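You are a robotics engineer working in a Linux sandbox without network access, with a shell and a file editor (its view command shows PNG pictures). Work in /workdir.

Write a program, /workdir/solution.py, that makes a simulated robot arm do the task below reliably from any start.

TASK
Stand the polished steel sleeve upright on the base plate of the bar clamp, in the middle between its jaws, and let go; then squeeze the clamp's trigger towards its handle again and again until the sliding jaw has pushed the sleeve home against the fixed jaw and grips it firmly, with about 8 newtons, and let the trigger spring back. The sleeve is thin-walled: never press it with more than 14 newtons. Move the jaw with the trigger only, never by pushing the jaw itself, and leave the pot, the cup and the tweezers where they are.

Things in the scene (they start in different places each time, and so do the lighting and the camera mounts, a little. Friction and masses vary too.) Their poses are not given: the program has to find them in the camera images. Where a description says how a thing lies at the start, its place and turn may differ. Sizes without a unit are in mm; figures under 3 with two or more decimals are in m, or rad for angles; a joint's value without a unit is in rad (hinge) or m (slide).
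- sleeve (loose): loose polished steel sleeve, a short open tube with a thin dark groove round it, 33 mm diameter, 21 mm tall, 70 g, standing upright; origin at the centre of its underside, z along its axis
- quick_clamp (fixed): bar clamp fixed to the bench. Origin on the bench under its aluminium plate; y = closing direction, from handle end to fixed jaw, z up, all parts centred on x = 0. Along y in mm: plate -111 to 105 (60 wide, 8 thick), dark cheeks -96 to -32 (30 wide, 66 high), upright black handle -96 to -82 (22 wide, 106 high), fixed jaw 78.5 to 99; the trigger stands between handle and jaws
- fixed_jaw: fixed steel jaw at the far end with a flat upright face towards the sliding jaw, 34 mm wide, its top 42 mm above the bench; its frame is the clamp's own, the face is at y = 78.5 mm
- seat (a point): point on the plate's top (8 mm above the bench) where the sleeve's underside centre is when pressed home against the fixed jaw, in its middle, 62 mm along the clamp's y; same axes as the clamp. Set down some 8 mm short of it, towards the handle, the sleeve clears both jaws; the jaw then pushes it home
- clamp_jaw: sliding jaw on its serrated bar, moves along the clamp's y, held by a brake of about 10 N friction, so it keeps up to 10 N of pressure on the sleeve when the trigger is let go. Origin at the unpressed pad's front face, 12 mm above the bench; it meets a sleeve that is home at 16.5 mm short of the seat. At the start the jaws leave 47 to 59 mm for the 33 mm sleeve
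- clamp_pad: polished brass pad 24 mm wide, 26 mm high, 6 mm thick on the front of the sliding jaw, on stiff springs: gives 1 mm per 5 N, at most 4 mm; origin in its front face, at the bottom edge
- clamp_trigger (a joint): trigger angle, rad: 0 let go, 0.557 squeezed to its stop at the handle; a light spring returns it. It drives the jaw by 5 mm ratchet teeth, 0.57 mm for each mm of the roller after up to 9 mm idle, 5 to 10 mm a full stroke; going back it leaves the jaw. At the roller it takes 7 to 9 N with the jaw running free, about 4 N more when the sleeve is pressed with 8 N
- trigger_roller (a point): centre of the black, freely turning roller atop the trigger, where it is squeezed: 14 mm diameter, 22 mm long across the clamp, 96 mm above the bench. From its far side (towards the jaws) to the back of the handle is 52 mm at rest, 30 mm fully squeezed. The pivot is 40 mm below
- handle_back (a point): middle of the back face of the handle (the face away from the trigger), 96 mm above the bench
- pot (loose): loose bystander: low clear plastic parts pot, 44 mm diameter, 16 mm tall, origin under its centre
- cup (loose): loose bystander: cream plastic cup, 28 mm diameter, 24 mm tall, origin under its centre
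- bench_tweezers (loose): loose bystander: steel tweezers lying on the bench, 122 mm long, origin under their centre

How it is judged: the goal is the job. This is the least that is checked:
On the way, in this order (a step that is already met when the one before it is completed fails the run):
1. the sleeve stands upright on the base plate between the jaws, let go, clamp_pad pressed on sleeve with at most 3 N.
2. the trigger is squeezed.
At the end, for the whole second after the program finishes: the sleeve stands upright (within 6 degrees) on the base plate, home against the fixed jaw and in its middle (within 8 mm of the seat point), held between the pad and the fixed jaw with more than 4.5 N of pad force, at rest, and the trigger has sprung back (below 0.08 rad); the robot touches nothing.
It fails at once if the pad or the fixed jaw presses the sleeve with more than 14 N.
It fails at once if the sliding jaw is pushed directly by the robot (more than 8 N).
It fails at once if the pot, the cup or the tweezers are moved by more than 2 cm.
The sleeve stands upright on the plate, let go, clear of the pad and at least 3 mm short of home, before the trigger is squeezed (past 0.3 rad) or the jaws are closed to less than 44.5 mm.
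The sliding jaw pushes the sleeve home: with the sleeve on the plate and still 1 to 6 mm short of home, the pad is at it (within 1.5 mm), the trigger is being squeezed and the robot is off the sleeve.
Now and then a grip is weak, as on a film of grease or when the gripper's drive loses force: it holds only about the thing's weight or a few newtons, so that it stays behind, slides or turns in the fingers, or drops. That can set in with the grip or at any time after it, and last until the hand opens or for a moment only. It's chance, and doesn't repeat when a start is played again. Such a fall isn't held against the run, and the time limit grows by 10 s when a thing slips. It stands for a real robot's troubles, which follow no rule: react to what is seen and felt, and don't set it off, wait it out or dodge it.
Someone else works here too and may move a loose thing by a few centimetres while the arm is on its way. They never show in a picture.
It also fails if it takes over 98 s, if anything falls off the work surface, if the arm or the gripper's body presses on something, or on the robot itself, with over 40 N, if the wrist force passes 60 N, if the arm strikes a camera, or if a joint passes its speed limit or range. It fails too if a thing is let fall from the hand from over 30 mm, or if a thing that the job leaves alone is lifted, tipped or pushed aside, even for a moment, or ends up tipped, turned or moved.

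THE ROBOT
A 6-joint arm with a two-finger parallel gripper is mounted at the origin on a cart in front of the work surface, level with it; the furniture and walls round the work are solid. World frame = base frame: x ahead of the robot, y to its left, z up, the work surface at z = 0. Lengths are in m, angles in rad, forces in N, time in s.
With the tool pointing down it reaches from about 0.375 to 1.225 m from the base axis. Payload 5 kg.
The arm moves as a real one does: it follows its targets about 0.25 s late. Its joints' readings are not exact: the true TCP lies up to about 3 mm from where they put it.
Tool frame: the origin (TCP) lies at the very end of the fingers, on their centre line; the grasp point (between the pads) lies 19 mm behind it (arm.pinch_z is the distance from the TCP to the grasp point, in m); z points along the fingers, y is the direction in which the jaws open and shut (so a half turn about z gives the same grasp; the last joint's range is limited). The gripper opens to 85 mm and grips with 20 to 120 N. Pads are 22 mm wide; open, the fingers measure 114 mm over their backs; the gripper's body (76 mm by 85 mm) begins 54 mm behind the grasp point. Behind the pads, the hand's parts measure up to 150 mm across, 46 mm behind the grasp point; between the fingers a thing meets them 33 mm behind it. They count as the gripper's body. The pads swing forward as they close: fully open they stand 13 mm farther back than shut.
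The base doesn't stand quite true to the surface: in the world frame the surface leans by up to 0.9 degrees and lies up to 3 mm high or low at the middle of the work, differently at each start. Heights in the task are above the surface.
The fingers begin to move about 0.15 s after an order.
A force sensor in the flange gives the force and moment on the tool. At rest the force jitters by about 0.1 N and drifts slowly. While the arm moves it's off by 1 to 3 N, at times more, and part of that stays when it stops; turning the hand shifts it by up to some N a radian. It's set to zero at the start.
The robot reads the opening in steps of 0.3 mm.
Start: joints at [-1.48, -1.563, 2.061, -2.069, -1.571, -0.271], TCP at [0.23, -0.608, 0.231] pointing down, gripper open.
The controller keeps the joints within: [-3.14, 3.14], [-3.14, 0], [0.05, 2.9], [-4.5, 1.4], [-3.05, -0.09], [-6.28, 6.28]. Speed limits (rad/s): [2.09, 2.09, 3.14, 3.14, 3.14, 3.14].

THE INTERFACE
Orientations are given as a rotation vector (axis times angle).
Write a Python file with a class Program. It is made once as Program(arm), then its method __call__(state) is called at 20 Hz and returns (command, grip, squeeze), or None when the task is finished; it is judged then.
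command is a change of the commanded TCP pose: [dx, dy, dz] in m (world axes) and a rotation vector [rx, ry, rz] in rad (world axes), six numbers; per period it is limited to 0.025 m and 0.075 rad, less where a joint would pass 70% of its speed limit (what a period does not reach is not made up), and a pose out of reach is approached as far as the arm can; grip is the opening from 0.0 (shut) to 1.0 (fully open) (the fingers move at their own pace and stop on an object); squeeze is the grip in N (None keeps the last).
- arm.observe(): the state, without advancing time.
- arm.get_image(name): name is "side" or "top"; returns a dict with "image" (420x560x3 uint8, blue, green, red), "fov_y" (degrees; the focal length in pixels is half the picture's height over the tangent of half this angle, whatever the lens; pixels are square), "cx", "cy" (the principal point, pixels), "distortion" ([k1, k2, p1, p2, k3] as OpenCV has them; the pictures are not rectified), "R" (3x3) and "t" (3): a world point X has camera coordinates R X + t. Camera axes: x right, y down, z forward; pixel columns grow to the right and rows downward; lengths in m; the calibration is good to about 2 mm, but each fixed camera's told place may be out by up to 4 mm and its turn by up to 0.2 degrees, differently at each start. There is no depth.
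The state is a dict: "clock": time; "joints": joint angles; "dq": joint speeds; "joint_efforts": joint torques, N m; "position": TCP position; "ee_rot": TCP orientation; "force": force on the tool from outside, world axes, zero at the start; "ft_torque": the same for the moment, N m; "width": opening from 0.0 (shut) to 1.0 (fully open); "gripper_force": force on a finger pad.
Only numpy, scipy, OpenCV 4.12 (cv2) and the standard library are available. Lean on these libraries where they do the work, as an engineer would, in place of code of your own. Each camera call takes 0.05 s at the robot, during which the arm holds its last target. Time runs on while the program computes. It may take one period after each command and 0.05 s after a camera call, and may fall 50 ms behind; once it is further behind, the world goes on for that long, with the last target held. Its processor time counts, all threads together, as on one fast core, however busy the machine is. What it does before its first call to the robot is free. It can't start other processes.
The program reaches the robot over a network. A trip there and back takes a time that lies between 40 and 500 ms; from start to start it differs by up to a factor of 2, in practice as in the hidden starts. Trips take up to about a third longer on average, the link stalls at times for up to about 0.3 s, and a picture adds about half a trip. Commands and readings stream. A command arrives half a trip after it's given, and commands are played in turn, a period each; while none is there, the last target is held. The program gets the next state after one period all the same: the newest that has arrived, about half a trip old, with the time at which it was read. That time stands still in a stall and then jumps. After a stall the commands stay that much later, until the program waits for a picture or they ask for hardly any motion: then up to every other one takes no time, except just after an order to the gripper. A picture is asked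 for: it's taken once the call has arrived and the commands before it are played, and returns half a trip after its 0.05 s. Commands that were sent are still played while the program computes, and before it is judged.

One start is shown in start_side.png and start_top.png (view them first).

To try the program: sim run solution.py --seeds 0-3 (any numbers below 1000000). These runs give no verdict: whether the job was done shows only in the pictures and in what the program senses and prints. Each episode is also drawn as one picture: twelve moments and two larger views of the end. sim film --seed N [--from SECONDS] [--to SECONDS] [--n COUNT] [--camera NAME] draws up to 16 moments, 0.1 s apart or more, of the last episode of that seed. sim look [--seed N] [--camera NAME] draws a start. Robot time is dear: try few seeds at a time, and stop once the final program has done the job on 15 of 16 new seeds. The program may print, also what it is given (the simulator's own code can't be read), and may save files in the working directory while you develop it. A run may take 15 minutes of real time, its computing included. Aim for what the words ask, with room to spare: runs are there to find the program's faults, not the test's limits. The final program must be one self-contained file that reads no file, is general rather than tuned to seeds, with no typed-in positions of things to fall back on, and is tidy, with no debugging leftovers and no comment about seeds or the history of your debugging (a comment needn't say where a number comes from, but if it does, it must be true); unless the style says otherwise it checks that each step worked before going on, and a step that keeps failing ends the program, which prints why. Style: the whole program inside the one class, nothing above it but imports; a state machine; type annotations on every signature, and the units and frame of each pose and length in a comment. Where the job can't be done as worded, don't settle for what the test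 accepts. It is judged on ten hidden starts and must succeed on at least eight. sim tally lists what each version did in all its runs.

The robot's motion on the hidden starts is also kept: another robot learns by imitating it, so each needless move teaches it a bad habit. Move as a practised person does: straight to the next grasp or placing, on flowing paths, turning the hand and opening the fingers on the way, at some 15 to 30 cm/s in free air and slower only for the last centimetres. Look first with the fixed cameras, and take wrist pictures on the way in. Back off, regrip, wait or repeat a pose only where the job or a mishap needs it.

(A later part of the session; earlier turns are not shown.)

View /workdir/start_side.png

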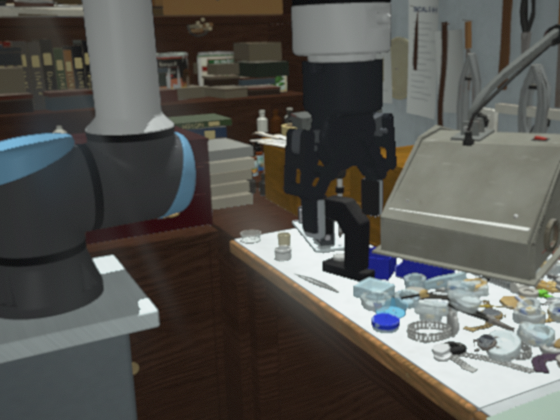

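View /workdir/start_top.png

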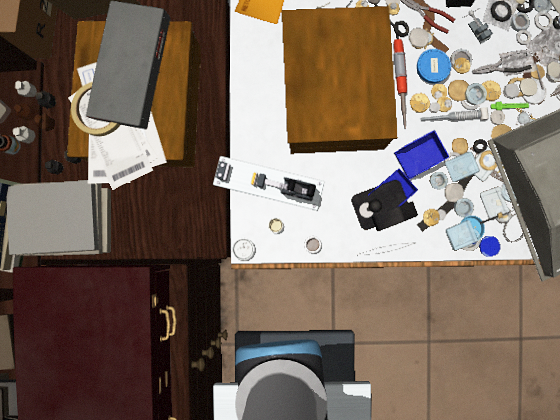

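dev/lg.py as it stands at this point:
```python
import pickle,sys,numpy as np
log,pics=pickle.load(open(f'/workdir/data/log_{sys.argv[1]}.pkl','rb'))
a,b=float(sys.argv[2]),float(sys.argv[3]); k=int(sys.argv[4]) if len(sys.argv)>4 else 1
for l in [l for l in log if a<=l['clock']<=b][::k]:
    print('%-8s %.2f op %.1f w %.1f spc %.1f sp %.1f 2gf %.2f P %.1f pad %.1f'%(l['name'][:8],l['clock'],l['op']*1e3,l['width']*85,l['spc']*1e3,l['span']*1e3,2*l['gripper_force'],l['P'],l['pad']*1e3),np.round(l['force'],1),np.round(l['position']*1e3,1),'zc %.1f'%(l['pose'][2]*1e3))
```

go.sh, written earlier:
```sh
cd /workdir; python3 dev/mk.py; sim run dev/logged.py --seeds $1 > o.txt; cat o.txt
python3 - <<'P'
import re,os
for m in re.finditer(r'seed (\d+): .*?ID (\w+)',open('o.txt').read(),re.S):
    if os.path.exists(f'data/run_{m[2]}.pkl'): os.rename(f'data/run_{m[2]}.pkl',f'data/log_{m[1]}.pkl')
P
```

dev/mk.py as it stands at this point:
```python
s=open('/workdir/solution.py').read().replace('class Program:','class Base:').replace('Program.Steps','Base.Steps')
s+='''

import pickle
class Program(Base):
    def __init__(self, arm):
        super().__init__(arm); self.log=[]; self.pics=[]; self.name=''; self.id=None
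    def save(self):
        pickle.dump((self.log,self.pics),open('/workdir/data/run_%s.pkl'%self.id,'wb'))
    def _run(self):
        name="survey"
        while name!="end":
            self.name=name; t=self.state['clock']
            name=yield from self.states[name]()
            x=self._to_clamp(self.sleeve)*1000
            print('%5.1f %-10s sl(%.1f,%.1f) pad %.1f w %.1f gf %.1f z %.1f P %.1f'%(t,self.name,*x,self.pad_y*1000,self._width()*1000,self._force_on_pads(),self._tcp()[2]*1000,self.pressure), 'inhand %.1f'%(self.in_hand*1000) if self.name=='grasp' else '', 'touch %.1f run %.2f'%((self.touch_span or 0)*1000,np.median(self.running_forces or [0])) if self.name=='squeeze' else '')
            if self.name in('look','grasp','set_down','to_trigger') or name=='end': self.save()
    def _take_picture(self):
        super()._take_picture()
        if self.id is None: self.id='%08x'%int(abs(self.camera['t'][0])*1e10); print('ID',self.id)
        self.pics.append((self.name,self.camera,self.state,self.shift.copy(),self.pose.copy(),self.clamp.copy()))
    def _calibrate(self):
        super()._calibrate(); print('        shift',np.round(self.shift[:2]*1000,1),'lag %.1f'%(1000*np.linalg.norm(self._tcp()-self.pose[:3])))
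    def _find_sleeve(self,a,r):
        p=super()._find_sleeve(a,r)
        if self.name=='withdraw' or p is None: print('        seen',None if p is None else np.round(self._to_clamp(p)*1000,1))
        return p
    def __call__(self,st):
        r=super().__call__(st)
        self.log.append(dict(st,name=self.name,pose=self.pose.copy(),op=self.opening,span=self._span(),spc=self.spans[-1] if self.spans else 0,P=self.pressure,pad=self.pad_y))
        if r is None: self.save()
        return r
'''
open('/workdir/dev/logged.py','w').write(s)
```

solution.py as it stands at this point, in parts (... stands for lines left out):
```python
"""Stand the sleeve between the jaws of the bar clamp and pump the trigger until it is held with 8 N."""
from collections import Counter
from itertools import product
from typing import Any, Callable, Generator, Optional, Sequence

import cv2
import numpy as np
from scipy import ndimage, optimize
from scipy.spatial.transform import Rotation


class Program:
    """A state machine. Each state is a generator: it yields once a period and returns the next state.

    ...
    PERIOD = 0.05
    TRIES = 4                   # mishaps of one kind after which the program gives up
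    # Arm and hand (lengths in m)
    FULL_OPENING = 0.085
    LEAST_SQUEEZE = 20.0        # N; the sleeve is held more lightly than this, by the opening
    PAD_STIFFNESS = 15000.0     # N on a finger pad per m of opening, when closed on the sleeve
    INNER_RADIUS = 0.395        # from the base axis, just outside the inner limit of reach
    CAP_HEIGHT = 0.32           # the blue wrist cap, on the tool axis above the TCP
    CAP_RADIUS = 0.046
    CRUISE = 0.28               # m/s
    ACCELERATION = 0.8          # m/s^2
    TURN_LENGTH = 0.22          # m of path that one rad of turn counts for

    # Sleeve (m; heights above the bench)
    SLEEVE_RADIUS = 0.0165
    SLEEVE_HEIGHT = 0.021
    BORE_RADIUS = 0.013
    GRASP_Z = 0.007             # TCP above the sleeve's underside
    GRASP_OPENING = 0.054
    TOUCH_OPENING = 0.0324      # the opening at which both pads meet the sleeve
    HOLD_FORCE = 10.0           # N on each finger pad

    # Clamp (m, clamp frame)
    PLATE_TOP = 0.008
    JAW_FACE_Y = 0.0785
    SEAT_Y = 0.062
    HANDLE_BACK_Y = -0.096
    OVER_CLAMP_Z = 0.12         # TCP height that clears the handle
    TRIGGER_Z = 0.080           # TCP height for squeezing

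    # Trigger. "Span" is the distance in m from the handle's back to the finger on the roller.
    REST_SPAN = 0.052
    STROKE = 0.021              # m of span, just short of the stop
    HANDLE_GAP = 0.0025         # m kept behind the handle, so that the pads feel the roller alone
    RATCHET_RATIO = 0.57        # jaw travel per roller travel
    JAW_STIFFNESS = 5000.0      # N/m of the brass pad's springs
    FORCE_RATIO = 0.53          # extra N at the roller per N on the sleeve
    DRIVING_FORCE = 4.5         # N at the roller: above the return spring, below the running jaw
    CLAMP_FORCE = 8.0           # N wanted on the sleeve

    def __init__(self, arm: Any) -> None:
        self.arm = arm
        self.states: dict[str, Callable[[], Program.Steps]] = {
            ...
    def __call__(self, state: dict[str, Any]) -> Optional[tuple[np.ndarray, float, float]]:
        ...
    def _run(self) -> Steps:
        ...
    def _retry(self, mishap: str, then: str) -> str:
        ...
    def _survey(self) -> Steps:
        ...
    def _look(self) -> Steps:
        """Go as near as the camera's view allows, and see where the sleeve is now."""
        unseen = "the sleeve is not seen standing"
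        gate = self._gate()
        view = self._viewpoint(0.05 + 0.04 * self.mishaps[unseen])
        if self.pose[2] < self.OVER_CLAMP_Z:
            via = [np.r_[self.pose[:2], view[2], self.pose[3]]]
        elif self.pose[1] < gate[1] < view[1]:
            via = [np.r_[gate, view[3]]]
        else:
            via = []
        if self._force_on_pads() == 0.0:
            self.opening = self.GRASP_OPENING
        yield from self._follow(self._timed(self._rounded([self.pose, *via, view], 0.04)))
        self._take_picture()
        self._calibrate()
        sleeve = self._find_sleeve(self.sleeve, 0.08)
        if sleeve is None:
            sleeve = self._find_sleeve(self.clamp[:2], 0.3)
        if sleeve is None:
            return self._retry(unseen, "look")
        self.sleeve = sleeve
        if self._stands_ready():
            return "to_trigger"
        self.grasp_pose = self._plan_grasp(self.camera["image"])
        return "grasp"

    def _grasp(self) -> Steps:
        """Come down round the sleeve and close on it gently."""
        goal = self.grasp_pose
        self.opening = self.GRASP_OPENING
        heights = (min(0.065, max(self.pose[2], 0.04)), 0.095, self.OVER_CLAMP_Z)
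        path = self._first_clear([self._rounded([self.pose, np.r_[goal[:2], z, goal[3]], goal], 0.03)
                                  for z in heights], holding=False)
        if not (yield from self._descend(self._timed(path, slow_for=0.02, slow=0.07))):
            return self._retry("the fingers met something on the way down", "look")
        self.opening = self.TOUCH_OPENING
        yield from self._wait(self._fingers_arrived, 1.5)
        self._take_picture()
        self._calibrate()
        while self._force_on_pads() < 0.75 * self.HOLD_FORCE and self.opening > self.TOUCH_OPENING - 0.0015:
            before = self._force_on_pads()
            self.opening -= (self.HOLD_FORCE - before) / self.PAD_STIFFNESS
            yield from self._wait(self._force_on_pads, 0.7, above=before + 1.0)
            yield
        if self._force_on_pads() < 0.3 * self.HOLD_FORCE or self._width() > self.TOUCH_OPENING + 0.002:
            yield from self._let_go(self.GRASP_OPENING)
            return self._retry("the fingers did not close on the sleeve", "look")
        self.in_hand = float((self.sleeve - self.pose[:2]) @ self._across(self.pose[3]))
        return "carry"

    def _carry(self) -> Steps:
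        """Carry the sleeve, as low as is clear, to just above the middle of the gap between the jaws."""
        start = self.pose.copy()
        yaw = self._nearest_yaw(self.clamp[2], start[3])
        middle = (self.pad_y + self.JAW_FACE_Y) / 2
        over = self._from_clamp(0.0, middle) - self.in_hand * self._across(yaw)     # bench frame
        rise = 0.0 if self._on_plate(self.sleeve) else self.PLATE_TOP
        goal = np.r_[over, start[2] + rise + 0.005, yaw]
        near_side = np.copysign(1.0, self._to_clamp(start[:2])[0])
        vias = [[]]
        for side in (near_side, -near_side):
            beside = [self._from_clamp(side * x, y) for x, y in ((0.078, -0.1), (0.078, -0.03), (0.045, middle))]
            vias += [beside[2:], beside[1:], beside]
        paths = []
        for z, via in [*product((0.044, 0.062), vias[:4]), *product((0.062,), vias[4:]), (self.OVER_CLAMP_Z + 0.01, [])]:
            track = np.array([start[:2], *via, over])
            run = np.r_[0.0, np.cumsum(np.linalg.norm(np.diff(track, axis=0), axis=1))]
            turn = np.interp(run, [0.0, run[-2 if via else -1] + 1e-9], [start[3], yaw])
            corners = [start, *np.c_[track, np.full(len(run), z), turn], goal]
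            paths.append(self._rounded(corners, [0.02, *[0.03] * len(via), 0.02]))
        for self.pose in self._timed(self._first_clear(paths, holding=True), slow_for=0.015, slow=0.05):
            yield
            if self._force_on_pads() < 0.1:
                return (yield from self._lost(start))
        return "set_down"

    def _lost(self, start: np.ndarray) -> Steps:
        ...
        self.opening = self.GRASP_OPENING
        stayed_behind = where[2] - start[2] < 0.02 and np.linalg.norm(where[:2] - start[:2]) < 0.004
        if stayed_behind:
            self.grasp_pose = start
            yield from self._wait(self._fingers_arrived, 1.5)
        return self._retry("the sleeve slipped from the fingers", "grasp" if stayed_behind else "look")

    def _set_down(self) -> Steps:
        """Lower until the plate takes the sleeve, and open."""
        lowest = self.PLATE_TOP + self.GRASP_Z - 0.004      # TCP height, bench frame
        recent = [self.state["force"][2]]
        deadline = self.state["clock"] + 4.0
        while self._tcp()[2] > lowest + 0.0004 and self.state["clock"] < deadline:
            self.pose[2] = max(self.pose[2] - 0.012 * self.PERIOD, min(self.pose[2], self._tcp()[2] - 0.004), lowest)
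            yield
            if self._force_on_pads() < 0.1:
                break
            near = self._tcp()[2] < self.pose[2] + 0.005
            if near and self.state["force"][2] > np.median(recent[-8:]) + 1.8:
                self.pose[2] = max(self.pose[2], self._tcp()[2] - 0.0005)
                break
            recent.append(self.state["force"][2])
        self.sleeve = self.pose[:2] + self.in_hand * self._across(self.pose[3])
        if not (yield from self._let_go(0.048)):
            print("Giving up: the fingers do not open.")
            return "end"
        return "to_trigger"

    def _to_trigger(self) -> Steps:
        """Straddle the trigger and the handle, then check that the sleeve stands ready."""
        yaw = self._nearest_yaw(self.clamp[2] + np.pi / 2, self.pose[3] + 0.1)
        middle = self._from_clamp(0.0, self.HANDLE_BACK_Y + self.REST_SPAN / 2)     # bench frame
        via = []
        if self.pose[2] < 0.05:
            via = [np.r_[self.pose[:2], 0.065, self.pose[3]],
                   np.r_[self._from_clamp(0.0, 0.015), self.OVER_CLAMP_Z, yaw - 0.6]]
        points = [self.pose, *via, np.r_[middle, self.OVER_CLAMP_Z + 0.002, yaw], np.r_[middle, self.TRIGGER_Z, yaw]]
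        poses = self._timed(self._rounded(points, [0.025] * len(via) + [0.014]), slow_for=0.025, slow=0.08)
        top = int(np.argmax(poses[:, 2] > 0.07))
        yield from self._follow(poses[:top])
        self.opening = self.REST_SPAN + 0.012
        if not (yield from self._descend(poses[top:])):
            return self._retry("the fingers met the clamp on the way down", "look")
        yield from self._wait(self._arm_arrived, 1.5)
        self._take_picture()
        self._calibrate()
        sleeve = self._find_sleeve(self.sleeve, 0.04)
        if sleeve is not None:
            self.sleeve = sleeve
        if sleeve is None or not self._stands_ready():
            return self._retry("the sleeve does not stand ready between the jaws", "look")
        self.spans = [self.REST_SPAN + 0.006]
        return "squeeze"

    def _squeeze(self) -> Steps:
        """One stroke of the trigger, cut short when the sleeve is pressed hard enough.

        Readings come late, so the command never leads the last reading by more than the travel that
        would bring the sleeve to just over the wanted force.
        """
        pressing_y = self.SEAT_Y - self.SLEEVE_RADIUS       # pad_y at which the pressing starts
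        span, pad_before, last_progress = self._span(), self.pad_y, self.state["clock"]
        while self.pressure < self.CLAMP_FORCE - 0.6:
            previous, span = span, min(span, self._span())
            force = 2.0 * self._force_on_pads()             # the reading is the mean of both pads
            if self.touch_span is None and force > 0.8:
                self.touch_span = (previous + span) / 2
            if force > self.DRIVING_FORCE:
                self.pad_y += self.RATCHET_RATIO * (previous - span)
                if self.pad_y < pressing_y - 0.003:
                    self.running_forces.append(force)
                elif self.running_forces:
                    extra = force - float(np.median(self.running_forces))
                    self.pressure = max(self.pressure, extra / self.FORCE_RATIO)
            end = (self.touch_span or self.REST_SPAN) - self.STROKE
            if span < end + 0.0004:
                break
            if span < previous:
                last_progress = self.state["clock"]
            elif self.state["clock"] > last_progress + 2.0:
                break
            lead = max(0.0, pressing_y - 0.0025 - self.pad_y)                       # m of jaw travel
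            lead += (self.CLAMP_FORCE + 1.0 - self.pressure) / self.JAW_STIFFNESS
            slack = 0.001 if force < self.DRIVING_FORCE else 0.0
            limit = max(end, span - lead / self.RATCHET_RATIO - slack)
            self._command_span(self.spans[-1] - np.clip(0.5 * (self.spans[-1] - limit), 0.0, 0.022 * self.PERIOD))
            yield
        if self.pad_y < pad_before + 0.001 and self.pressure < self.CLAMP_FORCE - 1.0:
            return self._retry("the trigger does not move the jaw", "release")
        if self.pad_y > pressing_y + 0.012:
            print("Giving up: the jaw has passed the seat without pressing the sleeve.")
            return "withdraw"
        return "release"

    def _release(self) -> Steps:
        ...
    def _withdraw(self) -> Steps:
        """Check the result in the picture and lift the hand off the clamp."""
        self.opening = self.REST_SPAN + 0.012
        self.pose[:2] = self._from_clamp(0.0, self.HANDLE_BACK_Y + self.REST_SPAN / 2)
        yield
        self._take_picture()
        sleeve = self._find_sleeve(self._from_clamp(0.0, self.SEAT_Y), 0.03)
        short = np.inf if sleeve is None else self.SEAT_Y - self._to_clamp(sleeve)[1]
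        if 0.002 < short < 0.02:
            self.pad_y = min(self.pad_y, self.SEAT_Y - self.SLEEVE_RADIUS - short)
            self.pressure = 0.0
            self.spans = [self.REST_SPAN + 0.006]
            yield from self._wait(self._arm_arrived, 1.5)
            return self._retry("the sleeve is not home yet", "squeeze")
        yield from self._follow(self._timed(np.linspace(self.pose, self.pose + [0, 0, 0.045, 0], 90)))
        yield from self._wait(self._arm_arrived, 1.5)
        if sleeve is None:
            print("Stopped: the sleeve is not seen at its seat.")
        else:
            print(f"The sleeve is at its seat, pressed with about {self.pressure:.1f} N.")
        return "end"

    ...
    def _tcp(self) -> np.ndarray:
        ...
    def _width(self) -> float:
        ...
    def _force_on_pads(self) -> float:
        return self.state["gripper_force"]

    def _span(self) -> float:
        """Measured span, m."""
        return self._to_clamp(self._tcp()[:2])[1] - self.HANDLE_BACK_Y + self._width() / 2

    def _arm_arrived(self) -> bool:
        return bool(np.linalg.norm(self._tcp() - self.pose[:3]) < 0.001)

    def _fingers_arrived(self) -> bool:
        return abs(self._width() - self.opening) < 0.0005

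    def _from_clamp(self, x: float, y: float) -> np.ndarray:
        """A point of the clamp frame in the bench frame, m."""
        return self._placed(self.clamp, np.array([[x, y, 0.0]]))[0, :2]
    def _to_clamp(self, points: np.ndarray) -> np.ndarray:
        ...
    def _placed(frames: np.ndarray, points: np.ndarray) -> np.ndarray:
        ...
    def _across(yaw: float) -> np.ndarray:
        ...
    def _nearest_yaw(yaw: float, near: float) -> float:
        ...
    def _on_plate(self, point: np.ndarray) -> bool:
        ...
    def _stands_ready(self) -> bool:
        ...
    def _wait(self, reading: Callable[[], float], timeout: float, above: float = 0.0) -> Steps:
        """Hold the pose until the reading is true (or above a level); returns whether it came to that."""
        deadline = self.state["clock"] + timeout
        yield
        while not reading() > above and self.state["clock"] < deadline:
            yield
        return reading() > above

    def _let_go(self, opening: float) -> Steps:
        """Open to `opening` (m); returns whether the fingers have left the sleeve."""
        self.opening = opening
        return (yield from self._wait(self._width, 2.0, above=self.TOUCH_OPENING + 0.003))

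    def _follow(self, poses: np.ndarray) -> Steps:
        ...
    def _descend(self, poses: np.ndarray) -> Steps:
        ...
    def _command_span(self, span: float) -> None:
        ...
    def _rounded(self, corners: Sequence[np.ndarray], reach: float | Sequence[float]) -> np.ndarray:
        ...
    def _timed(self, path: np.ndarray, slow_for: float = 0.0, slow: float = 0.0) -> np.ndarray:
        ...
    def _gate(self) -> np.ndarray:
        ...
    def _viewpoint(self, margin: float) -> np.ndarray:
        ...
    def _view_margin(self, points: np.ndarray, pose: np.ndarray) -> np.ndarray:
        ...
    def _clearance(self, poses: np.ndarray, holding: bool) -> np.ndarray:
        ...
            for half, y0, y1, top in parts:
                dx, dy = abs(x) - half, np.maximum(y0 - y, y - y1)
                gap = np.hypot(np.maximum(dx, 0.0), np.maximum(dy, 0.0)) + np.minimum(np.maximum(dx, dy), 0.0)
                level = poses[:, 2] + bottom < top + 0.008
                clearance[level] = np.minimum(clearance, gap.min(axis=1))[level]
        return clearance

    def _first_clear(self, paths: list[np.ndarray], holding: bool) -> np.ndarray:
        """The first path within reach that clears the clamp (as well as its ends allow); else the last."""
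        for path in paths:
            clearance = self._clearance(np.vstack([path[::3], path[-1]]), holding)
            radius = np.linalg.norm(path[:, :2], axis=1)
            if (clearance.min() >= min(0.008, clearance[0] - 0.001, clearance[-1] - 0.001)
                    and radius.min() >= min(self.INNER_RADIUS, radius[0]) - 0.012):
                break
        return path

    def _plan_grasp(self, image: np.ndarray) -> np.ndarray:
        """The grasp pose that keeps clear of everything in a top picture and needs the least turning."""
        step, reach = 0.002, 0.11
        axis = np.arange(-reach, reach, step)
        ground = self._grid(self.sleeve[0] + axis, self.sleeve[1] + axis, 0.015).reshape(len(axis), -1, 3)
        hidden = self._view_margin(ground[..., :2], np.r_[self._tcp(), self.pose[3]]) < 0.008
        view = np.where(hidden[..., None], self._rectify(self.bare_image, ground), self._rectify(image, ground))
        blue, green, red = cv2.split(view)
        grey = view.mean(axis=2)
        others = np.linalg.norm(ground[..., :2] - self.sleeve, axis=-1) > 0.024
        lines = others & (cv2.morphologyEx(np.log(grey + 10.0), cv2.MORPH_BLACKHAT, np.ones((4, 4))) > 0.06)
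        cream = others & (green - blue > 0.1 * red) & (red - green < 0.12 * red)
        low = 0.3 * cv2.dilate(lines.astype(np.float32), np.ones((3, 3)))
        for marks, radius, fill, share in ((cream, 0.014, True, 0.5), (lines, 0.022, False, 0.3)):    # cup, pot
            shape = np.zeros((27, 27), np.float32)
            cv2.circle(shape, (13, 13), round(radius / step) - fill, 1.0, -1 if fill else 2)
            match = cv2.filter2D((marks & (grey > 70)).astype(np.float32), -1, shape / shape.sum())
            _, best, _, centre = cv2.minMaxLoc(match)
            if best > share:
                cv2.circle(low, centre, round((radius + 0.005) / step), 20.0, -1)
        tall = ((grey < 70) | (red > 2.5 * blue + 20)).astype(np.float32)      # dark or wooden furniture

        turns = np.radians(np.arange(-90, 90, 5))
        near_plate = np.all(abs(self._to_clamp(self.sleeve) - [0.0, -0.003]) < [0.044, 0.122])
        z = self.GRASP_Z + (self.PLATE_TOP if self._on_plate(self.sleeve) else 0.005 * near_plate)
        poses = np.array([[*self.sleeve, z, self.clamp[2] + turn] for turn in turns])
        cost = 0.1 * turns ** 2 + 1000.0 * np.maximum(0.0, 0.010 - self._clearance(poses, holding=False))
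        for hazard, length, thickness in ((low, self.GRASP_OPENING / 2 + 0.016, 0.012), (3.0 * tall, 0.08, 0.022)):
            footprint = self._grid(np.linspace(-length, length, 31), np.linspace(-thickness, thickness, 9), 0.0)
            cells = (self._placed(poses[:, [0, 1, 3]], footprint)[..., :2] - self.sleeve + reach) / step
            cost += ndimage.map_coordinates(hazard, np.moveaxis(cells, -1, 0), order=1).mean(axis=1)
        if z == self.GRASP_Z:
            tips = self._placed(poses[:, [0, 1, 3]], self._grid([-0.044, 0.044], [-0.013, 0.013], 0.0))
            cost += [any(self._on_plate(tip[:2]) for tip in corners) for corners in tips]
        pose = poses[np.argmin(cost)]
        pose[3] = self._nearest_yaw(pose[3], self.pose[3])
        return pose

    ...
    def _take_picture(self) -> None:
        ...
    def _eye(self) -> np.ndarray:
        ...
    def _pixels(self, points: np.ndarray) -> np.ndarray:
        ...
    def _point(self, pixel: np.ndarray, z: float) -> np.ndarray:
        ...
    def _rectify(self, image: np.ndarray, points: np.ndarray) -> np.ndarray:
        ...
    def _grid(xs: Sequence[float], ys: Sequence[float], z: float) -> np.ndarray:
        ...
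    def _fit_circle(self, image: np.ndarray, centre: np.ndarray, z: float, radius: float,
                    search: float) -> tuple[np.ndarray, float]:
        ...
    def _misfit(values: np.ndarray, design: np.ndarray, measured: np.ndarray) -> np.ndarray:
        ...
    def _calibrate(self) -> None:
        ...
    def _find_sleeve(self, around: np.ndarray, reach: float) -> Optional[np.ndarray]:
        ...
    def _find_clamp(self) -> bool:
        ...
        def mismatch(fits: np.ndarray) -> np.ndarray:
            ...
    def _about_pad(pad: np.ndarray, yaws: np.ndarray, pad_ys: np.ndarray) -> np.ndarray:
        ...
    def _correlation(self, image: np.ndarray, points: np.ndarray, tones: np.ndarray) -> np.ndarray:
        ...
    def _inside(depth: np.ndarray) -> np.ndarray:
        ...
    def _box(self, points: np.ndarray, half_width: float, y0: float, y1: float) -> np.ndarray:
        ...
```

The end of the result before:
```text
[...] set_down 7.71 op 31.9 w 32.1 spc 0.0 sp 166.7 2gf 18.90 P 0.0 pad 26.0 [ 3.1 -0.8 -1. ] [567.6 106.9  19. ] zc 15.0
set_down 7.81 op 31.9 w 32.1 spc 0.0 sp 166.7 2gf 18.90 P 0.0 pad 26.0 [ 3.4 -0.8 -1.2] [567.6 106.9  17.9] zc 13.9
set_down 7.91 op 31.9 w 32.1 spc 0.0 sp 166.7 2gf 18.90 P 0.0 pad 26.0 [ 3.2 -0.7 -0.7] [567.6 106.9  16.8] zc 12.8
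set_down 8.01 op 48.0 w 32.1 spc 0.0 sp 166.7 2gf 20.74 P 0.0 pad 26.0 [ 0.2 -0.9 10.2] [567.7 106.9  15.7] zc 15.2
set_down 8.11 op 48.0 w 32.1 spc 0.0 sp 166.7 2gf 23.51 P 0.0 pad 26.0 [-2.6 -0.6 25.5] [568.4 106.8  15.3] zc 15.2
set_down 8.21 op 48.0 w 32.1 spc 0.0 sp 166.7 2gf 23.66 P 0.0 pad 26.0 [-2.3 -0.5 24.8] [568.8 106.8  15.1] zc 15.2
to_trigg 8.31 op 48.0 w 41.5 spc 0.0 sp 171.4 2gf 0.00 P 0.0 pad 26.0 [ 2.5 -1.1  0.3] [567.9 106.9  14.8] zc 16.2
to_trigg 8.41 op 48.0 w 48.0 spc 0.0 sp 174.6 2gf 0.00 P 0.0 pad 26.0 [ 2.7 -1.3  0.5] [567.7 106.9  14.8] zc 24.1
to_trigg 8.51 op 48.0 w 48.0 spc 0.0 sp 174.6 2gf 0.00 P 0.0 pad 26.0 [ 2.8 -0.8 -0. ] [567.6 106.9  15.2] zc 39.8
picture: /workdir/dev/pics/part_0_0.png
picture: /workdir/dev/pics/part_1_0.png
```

```bash
cd /workdir/dev; cat > lagfit.py <<'E'
import pickle,numpy as np
from scipy.signal import lfilter
log,pics=pickle.load(open('../data/log_1.pkl','rb'))
L=[l for l in log if 5.9<l['clock']<11.5]; c=np.array([l['pose'][:3] for l in L]); p=np.array([l['position'] for l in L]); c=c-(c[0]-p[0]); c[:,2]=[l['pose'][2] for l in L]
r=[]
for d in range(2,9):
  for a in np.arange(.5,.85,.02):
    f=lfilter([1-a],[1,-a],c-c[0],axis=0)+c[0]; r.append((np.abs(f[:-d]-p[d:]).mean(),d,a))
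print(sorted(r)[:4])
E
python3 lagfit.py
```

View /workdir/dev/pics/part_0_0.png

```text
[(np.float64(0.0002232109805825601), 5, np.float64(0.7200000000000002)), (np.float64(0.0003985044647235462), 5, np.float64(0.7400000000000002)), (np.float64(0.0005234427325796435), 5, np.float64(0.7000000000000002)), (np.float64(0.0005998096378139914), 6, np.float64(0.6200000000000001))]
```

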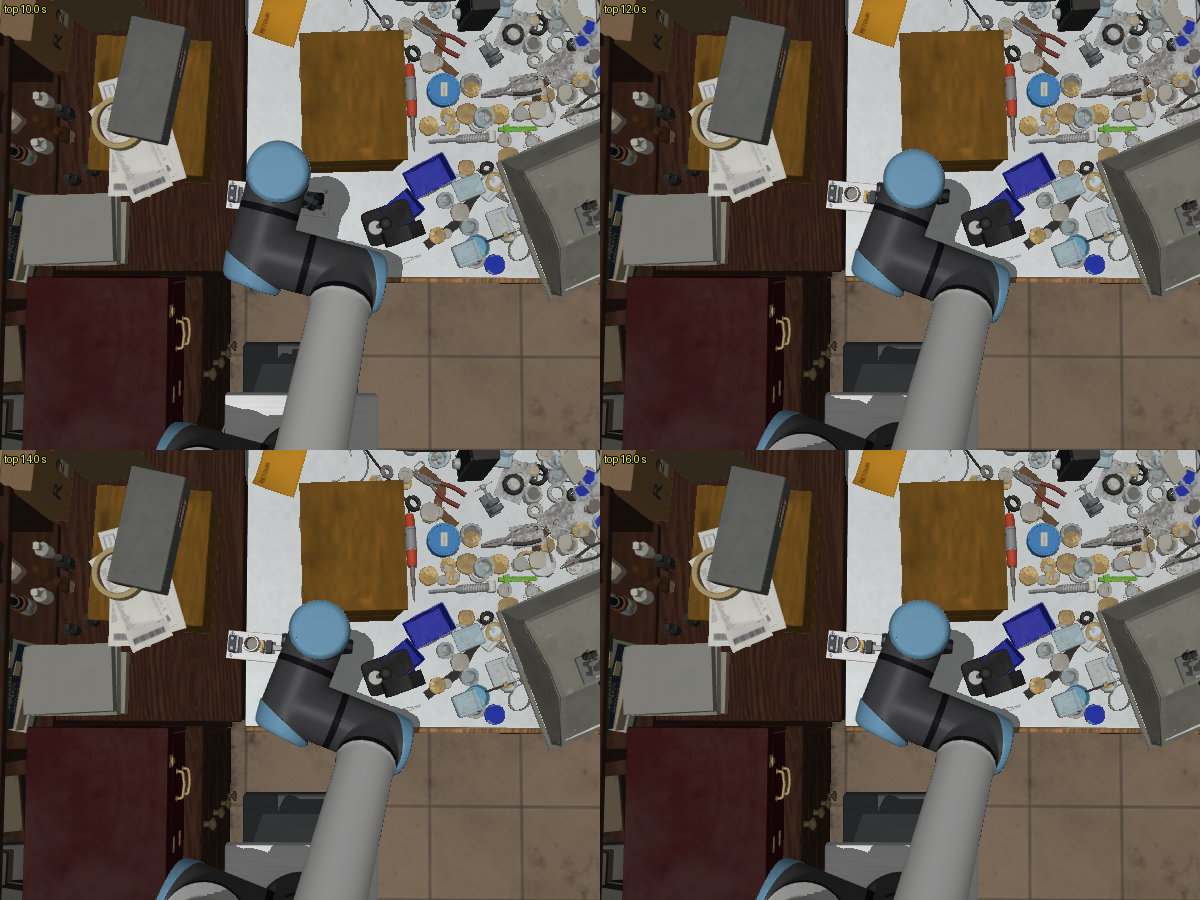

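```bash
cd /workdir; python3 - <<'E'
s=open('solution.py').read()
def rep(a,b):
    global s
    assert s.count(a)==1,(s.count(a),a)
    s=s.replace(a,b)
def between(a,b,new):
    global s
    i=s.index(a); j=s.index(b,i); s=s[:i]+new+s[j:]
rep("from scipy import ndimage, optimize","from scipy import ndimage, optimize, signal")
rep("    CRUISE = 0.28 ","    ARM_LAG = 0.15              # s; time constant with which the arm follows, cutting corners\n    CRUISE = 0.28 ")
rep("""[self.pose, *via, view], 0.04)))
""","""[self.pose, *via, view], 0.04)))
        yield from self._arrive(0.004)
""")
between("        path = self._first_clear([self._rounded([self.pose, np.r_[goal","        self.opening = self.TOUCH_OPENING",'''        paths = [self._rounded([self.pose, np.r_[goal[:2], z, goal[3]], goal], 0.03) for z in heights]
        if not (yield from self._descend(self._first_clear(paths, holding=False))):
            return self._retry("the fingers met something on the way down", "look")
        yield from self._arrive(0.012)
''')
rep("self._timed(self._first_clear(paths, holding=True), slow_for=0.015, slow=0.05)","self._first_clear(paths, holding=True)")
between("    def _first_clear","    def _plan_grasp",'''    def _first_clear(self, paths: list[np.ndarray], holding: bool) -> np.ndarray:
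        """Poses along the first path that stays in reach and clears the clamp (as well as its ends allow),
        or else along the last one."""
        keep = np.exp(-self.PERIOD / self.ARM_LAG)
        for path in paths:
            poses = self._timed(path, slow_for=0.018, slow=0.06)
            held = np.vstack([poses, np.tile(path[-1], (10, 1))])
            followed = path[0] + signal.lfilter([1.0 - keep], [1.0, -keep], held - path[0], axis=0)
            clearance = self._clearance(followed, holding)
            radius = np.linalg.norm(path[:, :2], axis=1)
            if (clearance.min() >= min(0.008, clearance[0] - 0.002, clearance[-1] - 0.002)
                    and radius.min() >= min(self.INNER_RADIUS, radius[0]) - 0.012):
                break
        return poses

''')
between("    def _set_down","    def _to_trigger",'''    def _set_down(self) -> Steps:
        """Lower until the plate takes the sleeve, and open. The grip is eased first, so that the sleeve
        slides in the fingers rather than being pressed onto the plate."""
        lowest = self.PLATE_TOP + self.GRASP_Z - 0.003      # TCP height, m, bench frame
        eased = self.opening + max(0.0, self._force_on_pads() - self.EASED_FORCE) / self.PAD_STIFFNESS
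        recent = [self.state["force"][2]]
        deadline = self.state["clock"] + 4.0
        while self._tcp()[2] > lowest + 0.0005 and self.state["clock"] < deadline and self._force_on_pads() > 0.1:
            if self._tcp()[2] < self.pose[2] + 0.006:
                self.opening = eased
                if self.state["force"][2] > np.median(recent[-8:]) + 1.8:
                    self.pose[2] = max(self.pose[2], self._tcp()[2])
                    break
            recent.append(self.state["force"][2])
            self.pose[2] = max(self.pose[2] - 0.01 * self.PERIOD, min(self.pose[2], self._tcp()[2] - 0.004), lowest)
            yield
        self.sleeve = self.pose[:2] + self.in_hand * self._across(self.pose[3])
        if not (yield from self._let_go(0.048)):
            print("Giving up: the fingers do not open.")
            return "end"
        return "to_trigger"

''')
rep("    HOLD_FORCE = 10.0           # N on each finger pad\n","    HOLD_FORCE = 10.0           # N on each finger pad\n    EASED_FORCE = 3.5           # N on each finger pad while setting down\n")
s=s.replace("self._wait(self._arm_arrived, 1.5)","self._arrive(0.002)")
between("    def _arm_arrived","    def _fingers_arrived","")
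rep("    def _let_go(",'''    def _arrive(self, within: float) -> Steps:
        """Hold the pose until the arm is reported `within` (m) of it."""
        deadline = self.state["clock"] + 1.5
        while np.linalg.norm(self._tcp() - self.pose[:3]) > within and self.state["clock"] < deadline:
            yield

    def _let_go(''')
between("        pressing_y = self.SEAT_Y","        if self.pad_y > pressing_y + 0.012",'''        pressing_y = self.SEAT_Y - self.SLEEVE_RADIUS       # pad_y at which the pressing starts
        span, pad_before = self._span(), self.pad_y
        progress = (span, self.state["clock"])
        while self.pressure < self.CLAMP_FORCE - 0.3 and self.state["clock"] < progress[1] + 1.5:
            previous, span = span, min(span, self._span())
            force = 2.0 * self._force_on_pads()             # the reading is the mean of both pads
            if self.touch_span is None and force > 0.8:
                self.touch_span = (previous + span) / 2
            if force > self.DRIVING_FORCE:
                self.pad_y += self.RATCHET_RATIO * (previous - span)
                level = force - self.RETURN_SPRING * (self.REST_SPAN - span)
                if self.pad_y > pressing_y - 0.002 and self.running_forces:
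                    running = np.percentile(self.running_forces, 25)    # of the slow moments: speed adds drag
                    self.pressure = max(self.pressure, (level - running) / self.FORCE_RATIO)
                else:
                    self.running_forces.append(level)
            end = (self.touch_span or self.REST_SPAN) - self.STROKE
            if span < end + 0.0015:
                break
            if span < progress[0] - 0.0003:
                progress = (span, self.state["clock"])
            lead = max(0.0, pressing_y - 0.002 - self.pad_y) / self.RATCHET_RATIO + self.ARM_GIVE
            lead += (self.CLAMP_FORCE + 0.7 - self.pressure) * self.SPAN_PER_NEWTON
            lead += 0.001 * (force < self.DRIVING_FORCE)
            step = np.clip(0.5 * (self.spans[-1] - max(end, span - lead)), 0.0, 0.022 * self.PERIOD)
            self._command_span(self.spans[-1] - step)
            yield
        if self.pad_y < pad_before + 0.001 and self.pressure < self.CLAMP_FORCE - 1.0:
            return self._retry("the trigger does not move the jaw", "release")
''')
rep("    JAW_STIFFNESS = 5000.0      # N/m of the brass pad's springs\n","    SPAN_PER_NEWTON = 0.00045   # m of span per N on the sleeve: the brass pad's springs and the hand's give\n    ARM_GIVE = 0.0006           # m that the arm stays behind its target under the trigger's force\n    RETURN_SPRING = 35.0        # N per m of span\n")
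rep("FORCE_RATIO = 0.53 ","FORCE_RATIO = 0.55 ")
open('solution.py','w').write(s)
E
sed -i "s/if self.name in('look','grasp','set_down','to_trigger') or name=='end': self.save()/self.save()\n            if self.state['clock']>40: break/" dev/mk.py
cd dev; python3 off.py | grep -o 'carry.*' | tr '\n' ';'; echo; bash go.sh 0;  python3 lg.py 0 12 24 2
```

```text
carry z 0.062 t 2.1 clr 0.010 0.94;carry z 0.044 t 1.3 clr 0.009 0.63;carry z 0.062 t 2.2 clr 0.011 0.63;carry z 0.062 t 2.2 clr 0.008 0.60;carry z 0.062 t 2.0 clr 0.008 0.58;carry z 0.062 t 2.2 clr 0.012 0.58;carry z 0.062 t 2.0 clr 0.009 0.57;carry z 0.130 t 2.5 clr 0.008 0.60;carry z 0.062 t 2.2 clr 0.012 0.65;carry z 0.044 t 1.2 clr 0.012 0.65;carry z 0.062 t 1.6 clr 0.010 0.64;carry z 0.062 t 2.1 clr 0.007 0.48;carry z 0.130 t 2.2 clr 0.007 0.54;carry z 0.062 t 2.0 clr 0.007 0.52;carry z 0.130 t 2.6 clr 0.010 0.59;carry z 0.062 t 1.9 clr 0.010 0.51;carry z 0.044 t 1.4 clr 0.013 0.61;carry z 0.130 t 2.3 clr 0.009 0.57;carry z 0.062 t 1.9 clr 0.010 0.59;carry z 0.130 t 2.4 clr 0.011 0.62;carry z 0.062 t 1.6 clr 0.009 0.60;carry z 0.130 t 2.5 clr 0.007 0.52;carry z 0.044 t 1.2 clr 0.012 0.65;carry z 0.130 t 2.6 clr 0.008 0.58;
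seed 0: ran (21.03 s, 0.18 s of it while the program computed)
  peaks (forces smoothed over 0.04 s; joint_speed as a share of its limit): {'wrist_N': 12.86, 'joint_speed': 0.43}
  printed:
    ID 025d1c6e
      0.0 survey     sl(-74.9,-39.0) pad 26.0 w 85.1 gf 0.0 z 231.3 P 0.0  
            shift [-0.5  2.7] lag 1.0
      0.1 look       sl(-74.9,-39.0) pad 26.0 w 53.9 gf 0.0 z 135.0 P 0.0  
            shift [-0.   2.3] lag 0.4
      3.3 grasp      sl(-74.9,-39.0) pad 26.0 w 32.1 gf 9.7 z 7.3 P 0.0 inhand -0.6 
      5.6 carry      sl(-74.9,-39.0) pad 26.0 w 32.1 gf 9.5 z 37.6 P 0.0  
      7.7 set_down   sl(0.0,52.3) pad 26.0 w 41.8 gf 0.0 z 14.8 P 0.0  
            shift [0.6 2.2] lag 0.5
      9.1 to_trigger sl(3.5,54.2) pad 26.0 w 63.9 gf 0.0 z 80.5 P 0.0  
     11.9 squeeze    sl(3.5,54.2) pad 33.3 w 33.9 gf 4.5 z 80.0 P 0.0  touch 51.8 run 6.38
     13.4 release    sl(3.5,54.2) pad 33.3 w 57.4 gf 0.0 z 80.0 P 0.0  
     14.1 squeeze    sl(3.5,54.2) pad 43.1 w 33.9 gf 4.5 z 80.0 P 0.0  touch 51.8 run 6.43
     15.5 release    sl(3.5,54.2) pad 43.1 w 57.4 gf 0.0 z 80.0 P 0.0  
     16.2 squeeze    sl(3.5,54.2) pad 47.3 w 43.9 gf 5.6 z 79.9 P 8.1  touch 51.8 run 6.43
     17.9 release    sl(3.5,54.2) pad 47.3 w 57.2 gf 0.0 z 80.0 P 8.1  
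            seen [ 3.7 62.4]
    The sleeve is at its seat, pressed with about 8.1 N.
     18.4 withdraw   sl(3.5,54.2) pad 47.3 w 63.9 gf 0.0 z 123.5 P 8.1  
seed 0 drawn, picture: /workdir/pics/film_32_0.png
1 run
squeeze  12.04 op 58.3 w 63.9 spc 53.6 sp 58.0 2gf 0.00 P 0.0 pad 26.0 [-6.8 -2.8 -0.1] [556.2 -17.1  80.2] zc 80.0
squeeze  12.14 op 56.1 w 61.3 spc 51.4 sp 56.9 2gf 0.00 P 0.0 pad 26.0 [-6.8 -2.6 -0.2] [556.  -16.8  80.1] zc 80.0
squeeze  12.24 op 53.9 w 59.5 spc 49.2 sp 55.9 2gf 0.00 P 0.0 pad 26.0 [-6.8 -2.4 -0.1] [555.8 -17.   80.1] zc 80.0
squeeze  12.34 op 51.7 w 57.4 spc 47.0 sp 54.3 2gf 0.00 P 0.0 pad 26.0 [-7.  -2.3  0.1] [555.7 -17.5  80.1] zc 80.0
squeeze  12.44 op 49.5 w 55.1 spc 44.8 sp 52.3 2gf 0.00 P 0.0 pad 26.0 [-7.4 -2.   0.1] [555.5 -18.3  80. ] zc 80.0
squeeze  12.54 op 47.3 w 53.0 spc 42.6 sp 50.4 2gf 1.24 P 0.0 pad 26.0 [-6.3 -0.9 -0. ] [555.5 -19.2  80.1] zc 80.0
squeeze  12.64 op 45.1 w 50.7 spc 40.4 sp 48.2 2gf 1.26 P 0.0 pad 26.0 [-6.5 -0.8  0.1] [555.3 -20.2  80. ] zc 80.0
squeeze  12.74 op 42.9 w 48.6 spc 38.2 sp 46.1 2gf 2.60 P 0.0 pad 26.0 [-6.1  0.2  0.2] [555.2 -21.2  80. ] zc 80.0
squeeze  12.84 op 40.7 w 46.5 spc 36.0 sp 44.2 2gf 7.50 P 0.0 pad 26.5 [-5.   5.5  0.1] [555.1 -22.1  80. ] zc 80.0
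squeeze  12.94 op 38.5 w 44.2 spc 33.8 sp 42.1 2gf 6.69 P 0.0 pad 27.7 [-4.9  3.9  0. ] [555. -23.  80.] zc 80.0
squeeze  13.04 op 36.3 w 42.1 spc 31.8 sp 40.0 2gf 6.76 P 0.0 pad 28.9 [-4.6  3.9  0.2] [554.9 -24.1  80. ] zc 80.0
squeeze  13.14 op 34.3 w 39.8 spc 31.1 sp 37.7 2gf 6.85 P 0.0 pad 30.2 [-4.6  3.9  0.2] [554.8 -25.2  80. ] zc 80.0
squeeze  13.24 op 33.6 w 37.7 spc 30.9 sp 35.7 2gf 6.97 P 0.0 pad 31.4 [-4.8  4.2 -0.3] [554.7 -26.2  80. ] zc 80.0
squeeze  13.34 op 33.4 w 35.4 spc 30.8 sp 33.6 2gf 7.08 P 0.0 pad 32.5 [-5.   4.2 -0.1] [554.6 -27.1  80. ] zc 80.0
release  13.44 op 36.3 w 33.9 spc 33.8 sp 32.3 2gf 9.08 P 0.0 pad 33.3 [-5.2  6.5  0.4] [554.6 -27.7  80. ] zc 80.0
release  13.54 op 42.3 w 33.6 spc 39.8 sp 31.9 2gf 11.60 P 0.0 pad 33.3 [-5.   9.   1.2] [554.6 -27.9  80. ] zc 80.0
release  13.64 op 48.3 w 33.6 spc 45.8 sp 32.1 2gf 10.68 P 0.0 pad 33.3 [-5.1  7.7  1. ] [554.6 -27.7  80. ] zc 80.0
release  13.74 op 54.3 w 38.3 spc 51.8 sp 35.1 2gf 1.90 P 0.0 pad 33.3 [-7.1 -1.  -0.1] [554.7 -27.1  80. ] zc 80.0
release  13.84 op 57.3 w 44.5 spc 54.8 sp 40.1 2gf 1.79 P 0.0 pad 33.3 [-7.3 -1.3  0. ] [554.8 -25.2  80. ] zc 80.0
release  13.94 op 57.3 w 50.4 spc 54.8 sp 45.5 2gf 1.84 P 0.0 pad 33.3 [-8. -1. -0.] [555.  -22.8  80. ] zc 80.0
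release  14.04 op 57.3 w 56.3 spc 54.8 sp 50.9 2gf 1.99 P 0.0 pad 33.3 [-7.3 -0.2 -0. ] [555.2 -20.3  80. ] zc 80.0
squeeze  14.14 op 57.3 w 57.4 spc 53.7 sp 53.1 2gf 0.00 P 0.0 pad 33.3 [-7.4 -2.4 -0.4] [555.4 -18.7  80. ] zc 80.0
squeeze  14.24 op 56.2 w 57.4 spc 51.5 sp 54.0 2gf 0.00 P 0.0 pad 33.3 [-7.5 -2.7  0.1] [555.5 -17.8  80. ] zc 80.0
squeeze  14.34 op 54.0 w 57.4 spc 49.3 sp 54.3 2gf 0.00 P 0.0 pad 33.3 [-7.6 -2.8 -0. ] [555.5 -17.5  80. ] zc 80.0
squeeze  14.44 op 51.8 w 57.4 spc 47.1 sp 54.1 2gf 0.00 P 0.0 pad 33.3 [-7.4 -2.8 -0.2] [555.6 -17.7  80.1] zc 80.0
squeeze  14.54 op 49.6 w 55.4 spc 44.9 sp 52.4 2gf 0.00 P 0.0 pad 33.3 [-7.5 -2.9 -0.1] [555.5 -18.3  80. ] zc 80.0
squeeze  14.64 op 47.4 w 53.0 spc 42.7 sp 50.5 2gf 2.40 P 0.0 pad 33.3 [-7.  -0.9 -0.4] [555.4 -19.1  80. ] zc 80.0
squeeze  14.74 op 45.2 w 51.0 spc 40.5 sp 48.7 2gf 6.99 P 0.0 pad 33.8 [-5.9  4.4 -0.5] [555.3 -19.9  80. ] zc 80.0
squeeze  14.84 op 43.0 w 48.9 spc 38.3 sp 46.7 2gf 6.58 P 0.0 pad 34.9 [-5.8  3.7 -0.4] [555.2 -20.8  80. ] zc 80.0
squeeze  14.94 op 40.8 w 46.5 spc 36.1 sp 44.5 2gf 6.62 P 0.0 pad 36.1 [-5.6  3.6 -0.2] [555.1 -21.8  79.9] zc 80.0
squeeze  15.04 op 38.6 w 44.5 spc 33.9 sp 42.4 2gf 6.68 P 0.0 pad 37.4 [-5.8  3.9 -0.2] [555.  -22.9  80. ] zc 80.0
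squeeze  15.14 op 36.4 w 42.1 spc 31.8 sp 40.1 2gf 6.94 P 0.0 pad 38.6 [-6.   4.4 -0. ] [554.9 -24.   80. ] zc 80.0
squeeze  15.24 op 34.3 w 40.1 spc 31.1 sp 38.0 2gf 7.13 P 0.0 pad 39.8 [-5.1  4.6  0. ] [554.8 -25.1  80. ] zc 80.0
squeeze  15.34 op 33.6 w 37.7 spc 30.9 sp 35.7 2gf 7.28 P 0.0 pad 41.1 [-5.4  4.4 -0.4] [554.7 -26.2  79.9] zc 80.0
squeeze  15.44 op 33.4 w 35.6 spc 30.8 sp 33.8 2gf 7.42 P 0.0 pad 42.2 [-5.2  4.5 -0.3] [554.6 -27.1  80. ] zc 80.0
release  15.54 op 36.3 w 33.9 spc 33.8 sp 32.3 2gf 9.08 P 0.0 pad 43.1 [-5.2  6.   0.2] [554.6 -27.7  80. ] zc 80.0
release  15.64 op 42.3 w 33.6 spc 39.8 sp 32.0 2gf 11.66 P 0.0 pad 43.1 [-4.6  8.6  1. ] [554.5 -27.9  79.9] zc 80.0
release  15.74 op 48.3 w 33.6 spc 45.8 sp 32.1 2gf 10.77 P 0.0 pad 43.1 [-4.6  7.8  1.1] [554.6 -27.7  80. ] zc 80.0
release  15.84 op 54.3 w 38.3 spc 51.8 sp 35.1 2gf 1.90 P 0.0 pad 43.1 [-7.  -1.  -0.4] [554.7 -27.1  80. ] zc 80.0
release  15.94 op 57.3 w 44.5 spc 54.8 sp 40.1 2gf 1.79 P 0.0 pad 43.1 [-6.9 -0.6 -0.4] [554.8 -25.2  80. ] zc 80.0
release  16.04 op 57.3 w 50.4 spc 54.8 sp 45.5 2gf 1.84 P 0.0 pad 43.1 [-6.8 -1.4  0. ] [555.  -22.8  80. ] zc 80.0
release  16.14 op 57.3 w 56.3 spc 54.8 sp 50.9 2gf 1.99 P 0.0 pad 43.1 [-6.9 -0.6 -0.2] [555.2 -20.2  79.9] zc 80.0
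squeeze  16.24 op 57.3 w 57.4 spc 53.7 sp 53.1 2gf 0.00 P 0.0 pad 43.1 [-7.3 -2.9  0.1] [555.4 -18.7  80. ] zc 80.0
squeeze  16.34 op 56.2 w 57.4 spc 51.5 sp 54.0 2gf 0.00 P 0.0 pad 43.1 [-7.4 -3.   0. ] [555.5 -17.8  80.1] zc 80.0
squeeze  16.40 op 54.0 w 57.4 spc 49.3 sp 54.3 2gf 0.00 P 0.0 pad 43.1 [-7.9 -3.   0. ] [555.5 -17.5  80. ] zc 80.0
squeeze  16.54 op 51.8 w 57.4 spc 47.5 sp 54.1 2gf 0.00 P 0.0 pad 43.1 [-7.6 -2.8 -0.1] [555.5 -17.7  80. ] zc 80.0
squeeze  16.64 op 50.0 w 56.3 spc 47.0 sp 53.1 2gf 0.00 P 0.0 pad 43.1 [-7.6 -2.4 -0. ] [555.5 -18.1  80. ] zc 80.0
squeeze  16.74 op 49.5 w 54.5 spc 45.9 sp 51.6 2gf 0.30 P 0.0 pad 43.1 [-7.4 -1.9 -0.3] [555.4 -18.7  80. ] zc 80.0
squeeze  16.84 op 48.4 w 52.1 spc 44.3 sp 49.7 2gf 0.95 P 0.0 pad 43.1 [-6.8 -1.8 -0.4] [555.3 -19.4  80. ] zc 80.0
squeeze  16.94 op 46.8 w 50.4 spc 44.3 sp 48.5 2gf 7.85 P 2.5 pad 43.8 [-5.4  5.4 -0.3] [555.3 -19.8  80. ] zc 80.0
squeeze  17.04 op 46.8 w 49.8 spc 44.3 sp 47.7 2gf 7.84 P 2.5 pad 44.2 [-5.6  5.   0.4] [555.3 -20.3  80. ] zc 80.0
squeeze  17.14 op 46.8 w 48.6 spc 43.6 sp 46.5 2gf 7.81 P 2.5 pad 44.9 [-5.2  5.8  0.3] [555.2 -20.9  80. ] zc 80.0
squeeze  17.24 op 46.1 w 47.1 spc 42.5 sp 45.4 2gf 7.83 P 2.5 pad 45.6 [-5.2  5.6  0.1] [555.2 -21.3  79.9] zc 80.0
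squeeze  17.34 op 45.0 w 46.8 spc 41.9 sp 45.0 2gf 7.86 P 2.5 pad 45.8 [-5.3  5.1 -0.1] [555.1 -21.5  80. ] zc 80.0
squeeze  17.44 op 44.4 w 46.8 spc 41.5 sp 44.7 2gf 8.12 P 2.7 pad 46.0 [-5.3  5.1 -0.2] [555.1 -21.8  79.9] zc 80.0
squeeze  17.54 op 44.0 w 46.3 spc 41.4 sp 44.1 2gf 8.75 P 3.8 pad 46.3 [-5.1  6.  -0.1] [555.  -22.1  79.9] zc 80.0
squeeze  17.64 op 43.9 w 45.4 spc 41.3 sp 43.3 2gf 9.74 P 5.6 pad 46.7 [-4.9  7.  -0.5] [555.  -22.4  80. ] zc 80.0
squeeze  17.74 op 43.8 w 44.5 spc 41.3 sp 42.7 2gf 10.64 P 7.2 pad 47.1 [-5.2  7.8 -0.3] [555.  -22.6  79.9] zc 80.0
squeeze  17.84 op 43.8 w 44.2 spc 41.3 sp 42.4 2gf 11.13 P 8.1 pad 47.3 [-4.9  8.6 -0.3] [555.  -22.8  79.9] zc 80.0
release  17.94 op 49.8 w 43.9 spc 47.3 sp 42.1 2gf 11.42 P 8.1 pad 47.3 [-4.8  8.6 -0.3] [555.  -22.9  80. ] zc 80.0
release  18.04 op 55.8 w 43.9 spc 53.3 sp 42.0 2gf 11.51 P 8.1 pad 47.3 [-4.7  8.8 -0.2] [555. -23.  80.] zc 80.0
release  18.14 op 57.3 w 43.9 spc 54.8 sp 42.2 2gf 10.41 P 8.1 pad 47.3 [-5.   7.4 -0.2] [555.  -22.8  79.9] zc 80.0
release  18.24 op 57.3 w 48.3 spc 54.8 sp 45.1 2gf 1.71 P 8.1 pad 47.3 [-8.  -3.  -0.6] [555.1 -22.1  80. ] zc 80.0
release  18.34 op 57.3 w 54.2 spc 54.8 sp 49.8 2gf 1.10 P 8.1 pad 47.3 [-7.5 -3.3 -0.2] [555.3 -20.4  80. ] zc 80.0
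withdraw 18.44 op 64.0 w 57.2 spc 54.8 sp 52.8 2gf 0.00 P 8.1 pad 47.3 [-7.4 -3.   0. ] [555.4 -18.8  80. ] zc 80.0
withdraw 18.76 op 64.0 w 60.7 spc 54.8 sp 56.2 2gf 0.00 P 8.1 pad 47.3 [-7.5 -2.9  0.1] [555.6 -17.2  80. ] zc 83.6
withdraw 18.86 op 64.0 w 63.9 spc 54.8 sp 57.9 2gf 0.00 P 8.1 pad 47.3 [-7.3 -2.8 -0.1] [555.6 -17.1  80.1] zc 94.4
withdraw 18.96 op 64.0 w 63.9 spc 54.8 sp 58.0 2gf 0.00 P 8.1 pad 47.3 [-7.  -3.  -0.6] [555.5 -17.1  80.9] zc 110.6
withdraw 19.06 op 64.0 w 63.9 spc 54.8 sp 57.9 2gf 0.00 P 8.1 pad 47.3 [-7.2 -3.1 -1.1] [555.5 -17.1  84.5] zc 121.4
withdraw 19.16 op 64.0 w 63.9 spc 54.8 sp 57.9 2gf 0.00 P 8.1 pad 47.3 [-8.1 -2.7 -0.5] [555.5 -17.1  92.6] zc 125.0
withdraw 19.26 op 64.0 w 63.9 spc 54.8 sp 57.9 2gf 0.00 P 8.1 pad 47.3 [-8.1 -2.7 -0.5] [555.8 -17.2 103.2] zc 125.0
withdraw 19.36 op 64.0 w 63.9 spc 54.8 sp 57.9 2gf 0.00 P 8.1 pad 47.3 [-7.9 -3.4 -1.2] [555.9 -17.2 112.7] zc 125.0
withdraw 19.46 op 64.0 w 63.9 spc 54.8 sp 57.8 2gf 0.00 P 8.1 pad 47.3 [-7.4 -2.4  0. ] [555.9 -17.2 118.7] zc 125.0
withdraw 19.56 op 64.0 w 63.9 spc 54.8 sp 57.9 2gf 0.00 P 8.1 pad 47.3 [-6.6 -2.4  0. ] [555.8 -17.2 121.9] zc 125.0
withdraw 19.66 op 64.0 w 63.9 spc 54.8 sp 57.9 2gf 0.00 P 8.1 pad 47.3 [-7.2 -1.8  0. ] [555.7 -17.1 123.5] zc 125.0
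```

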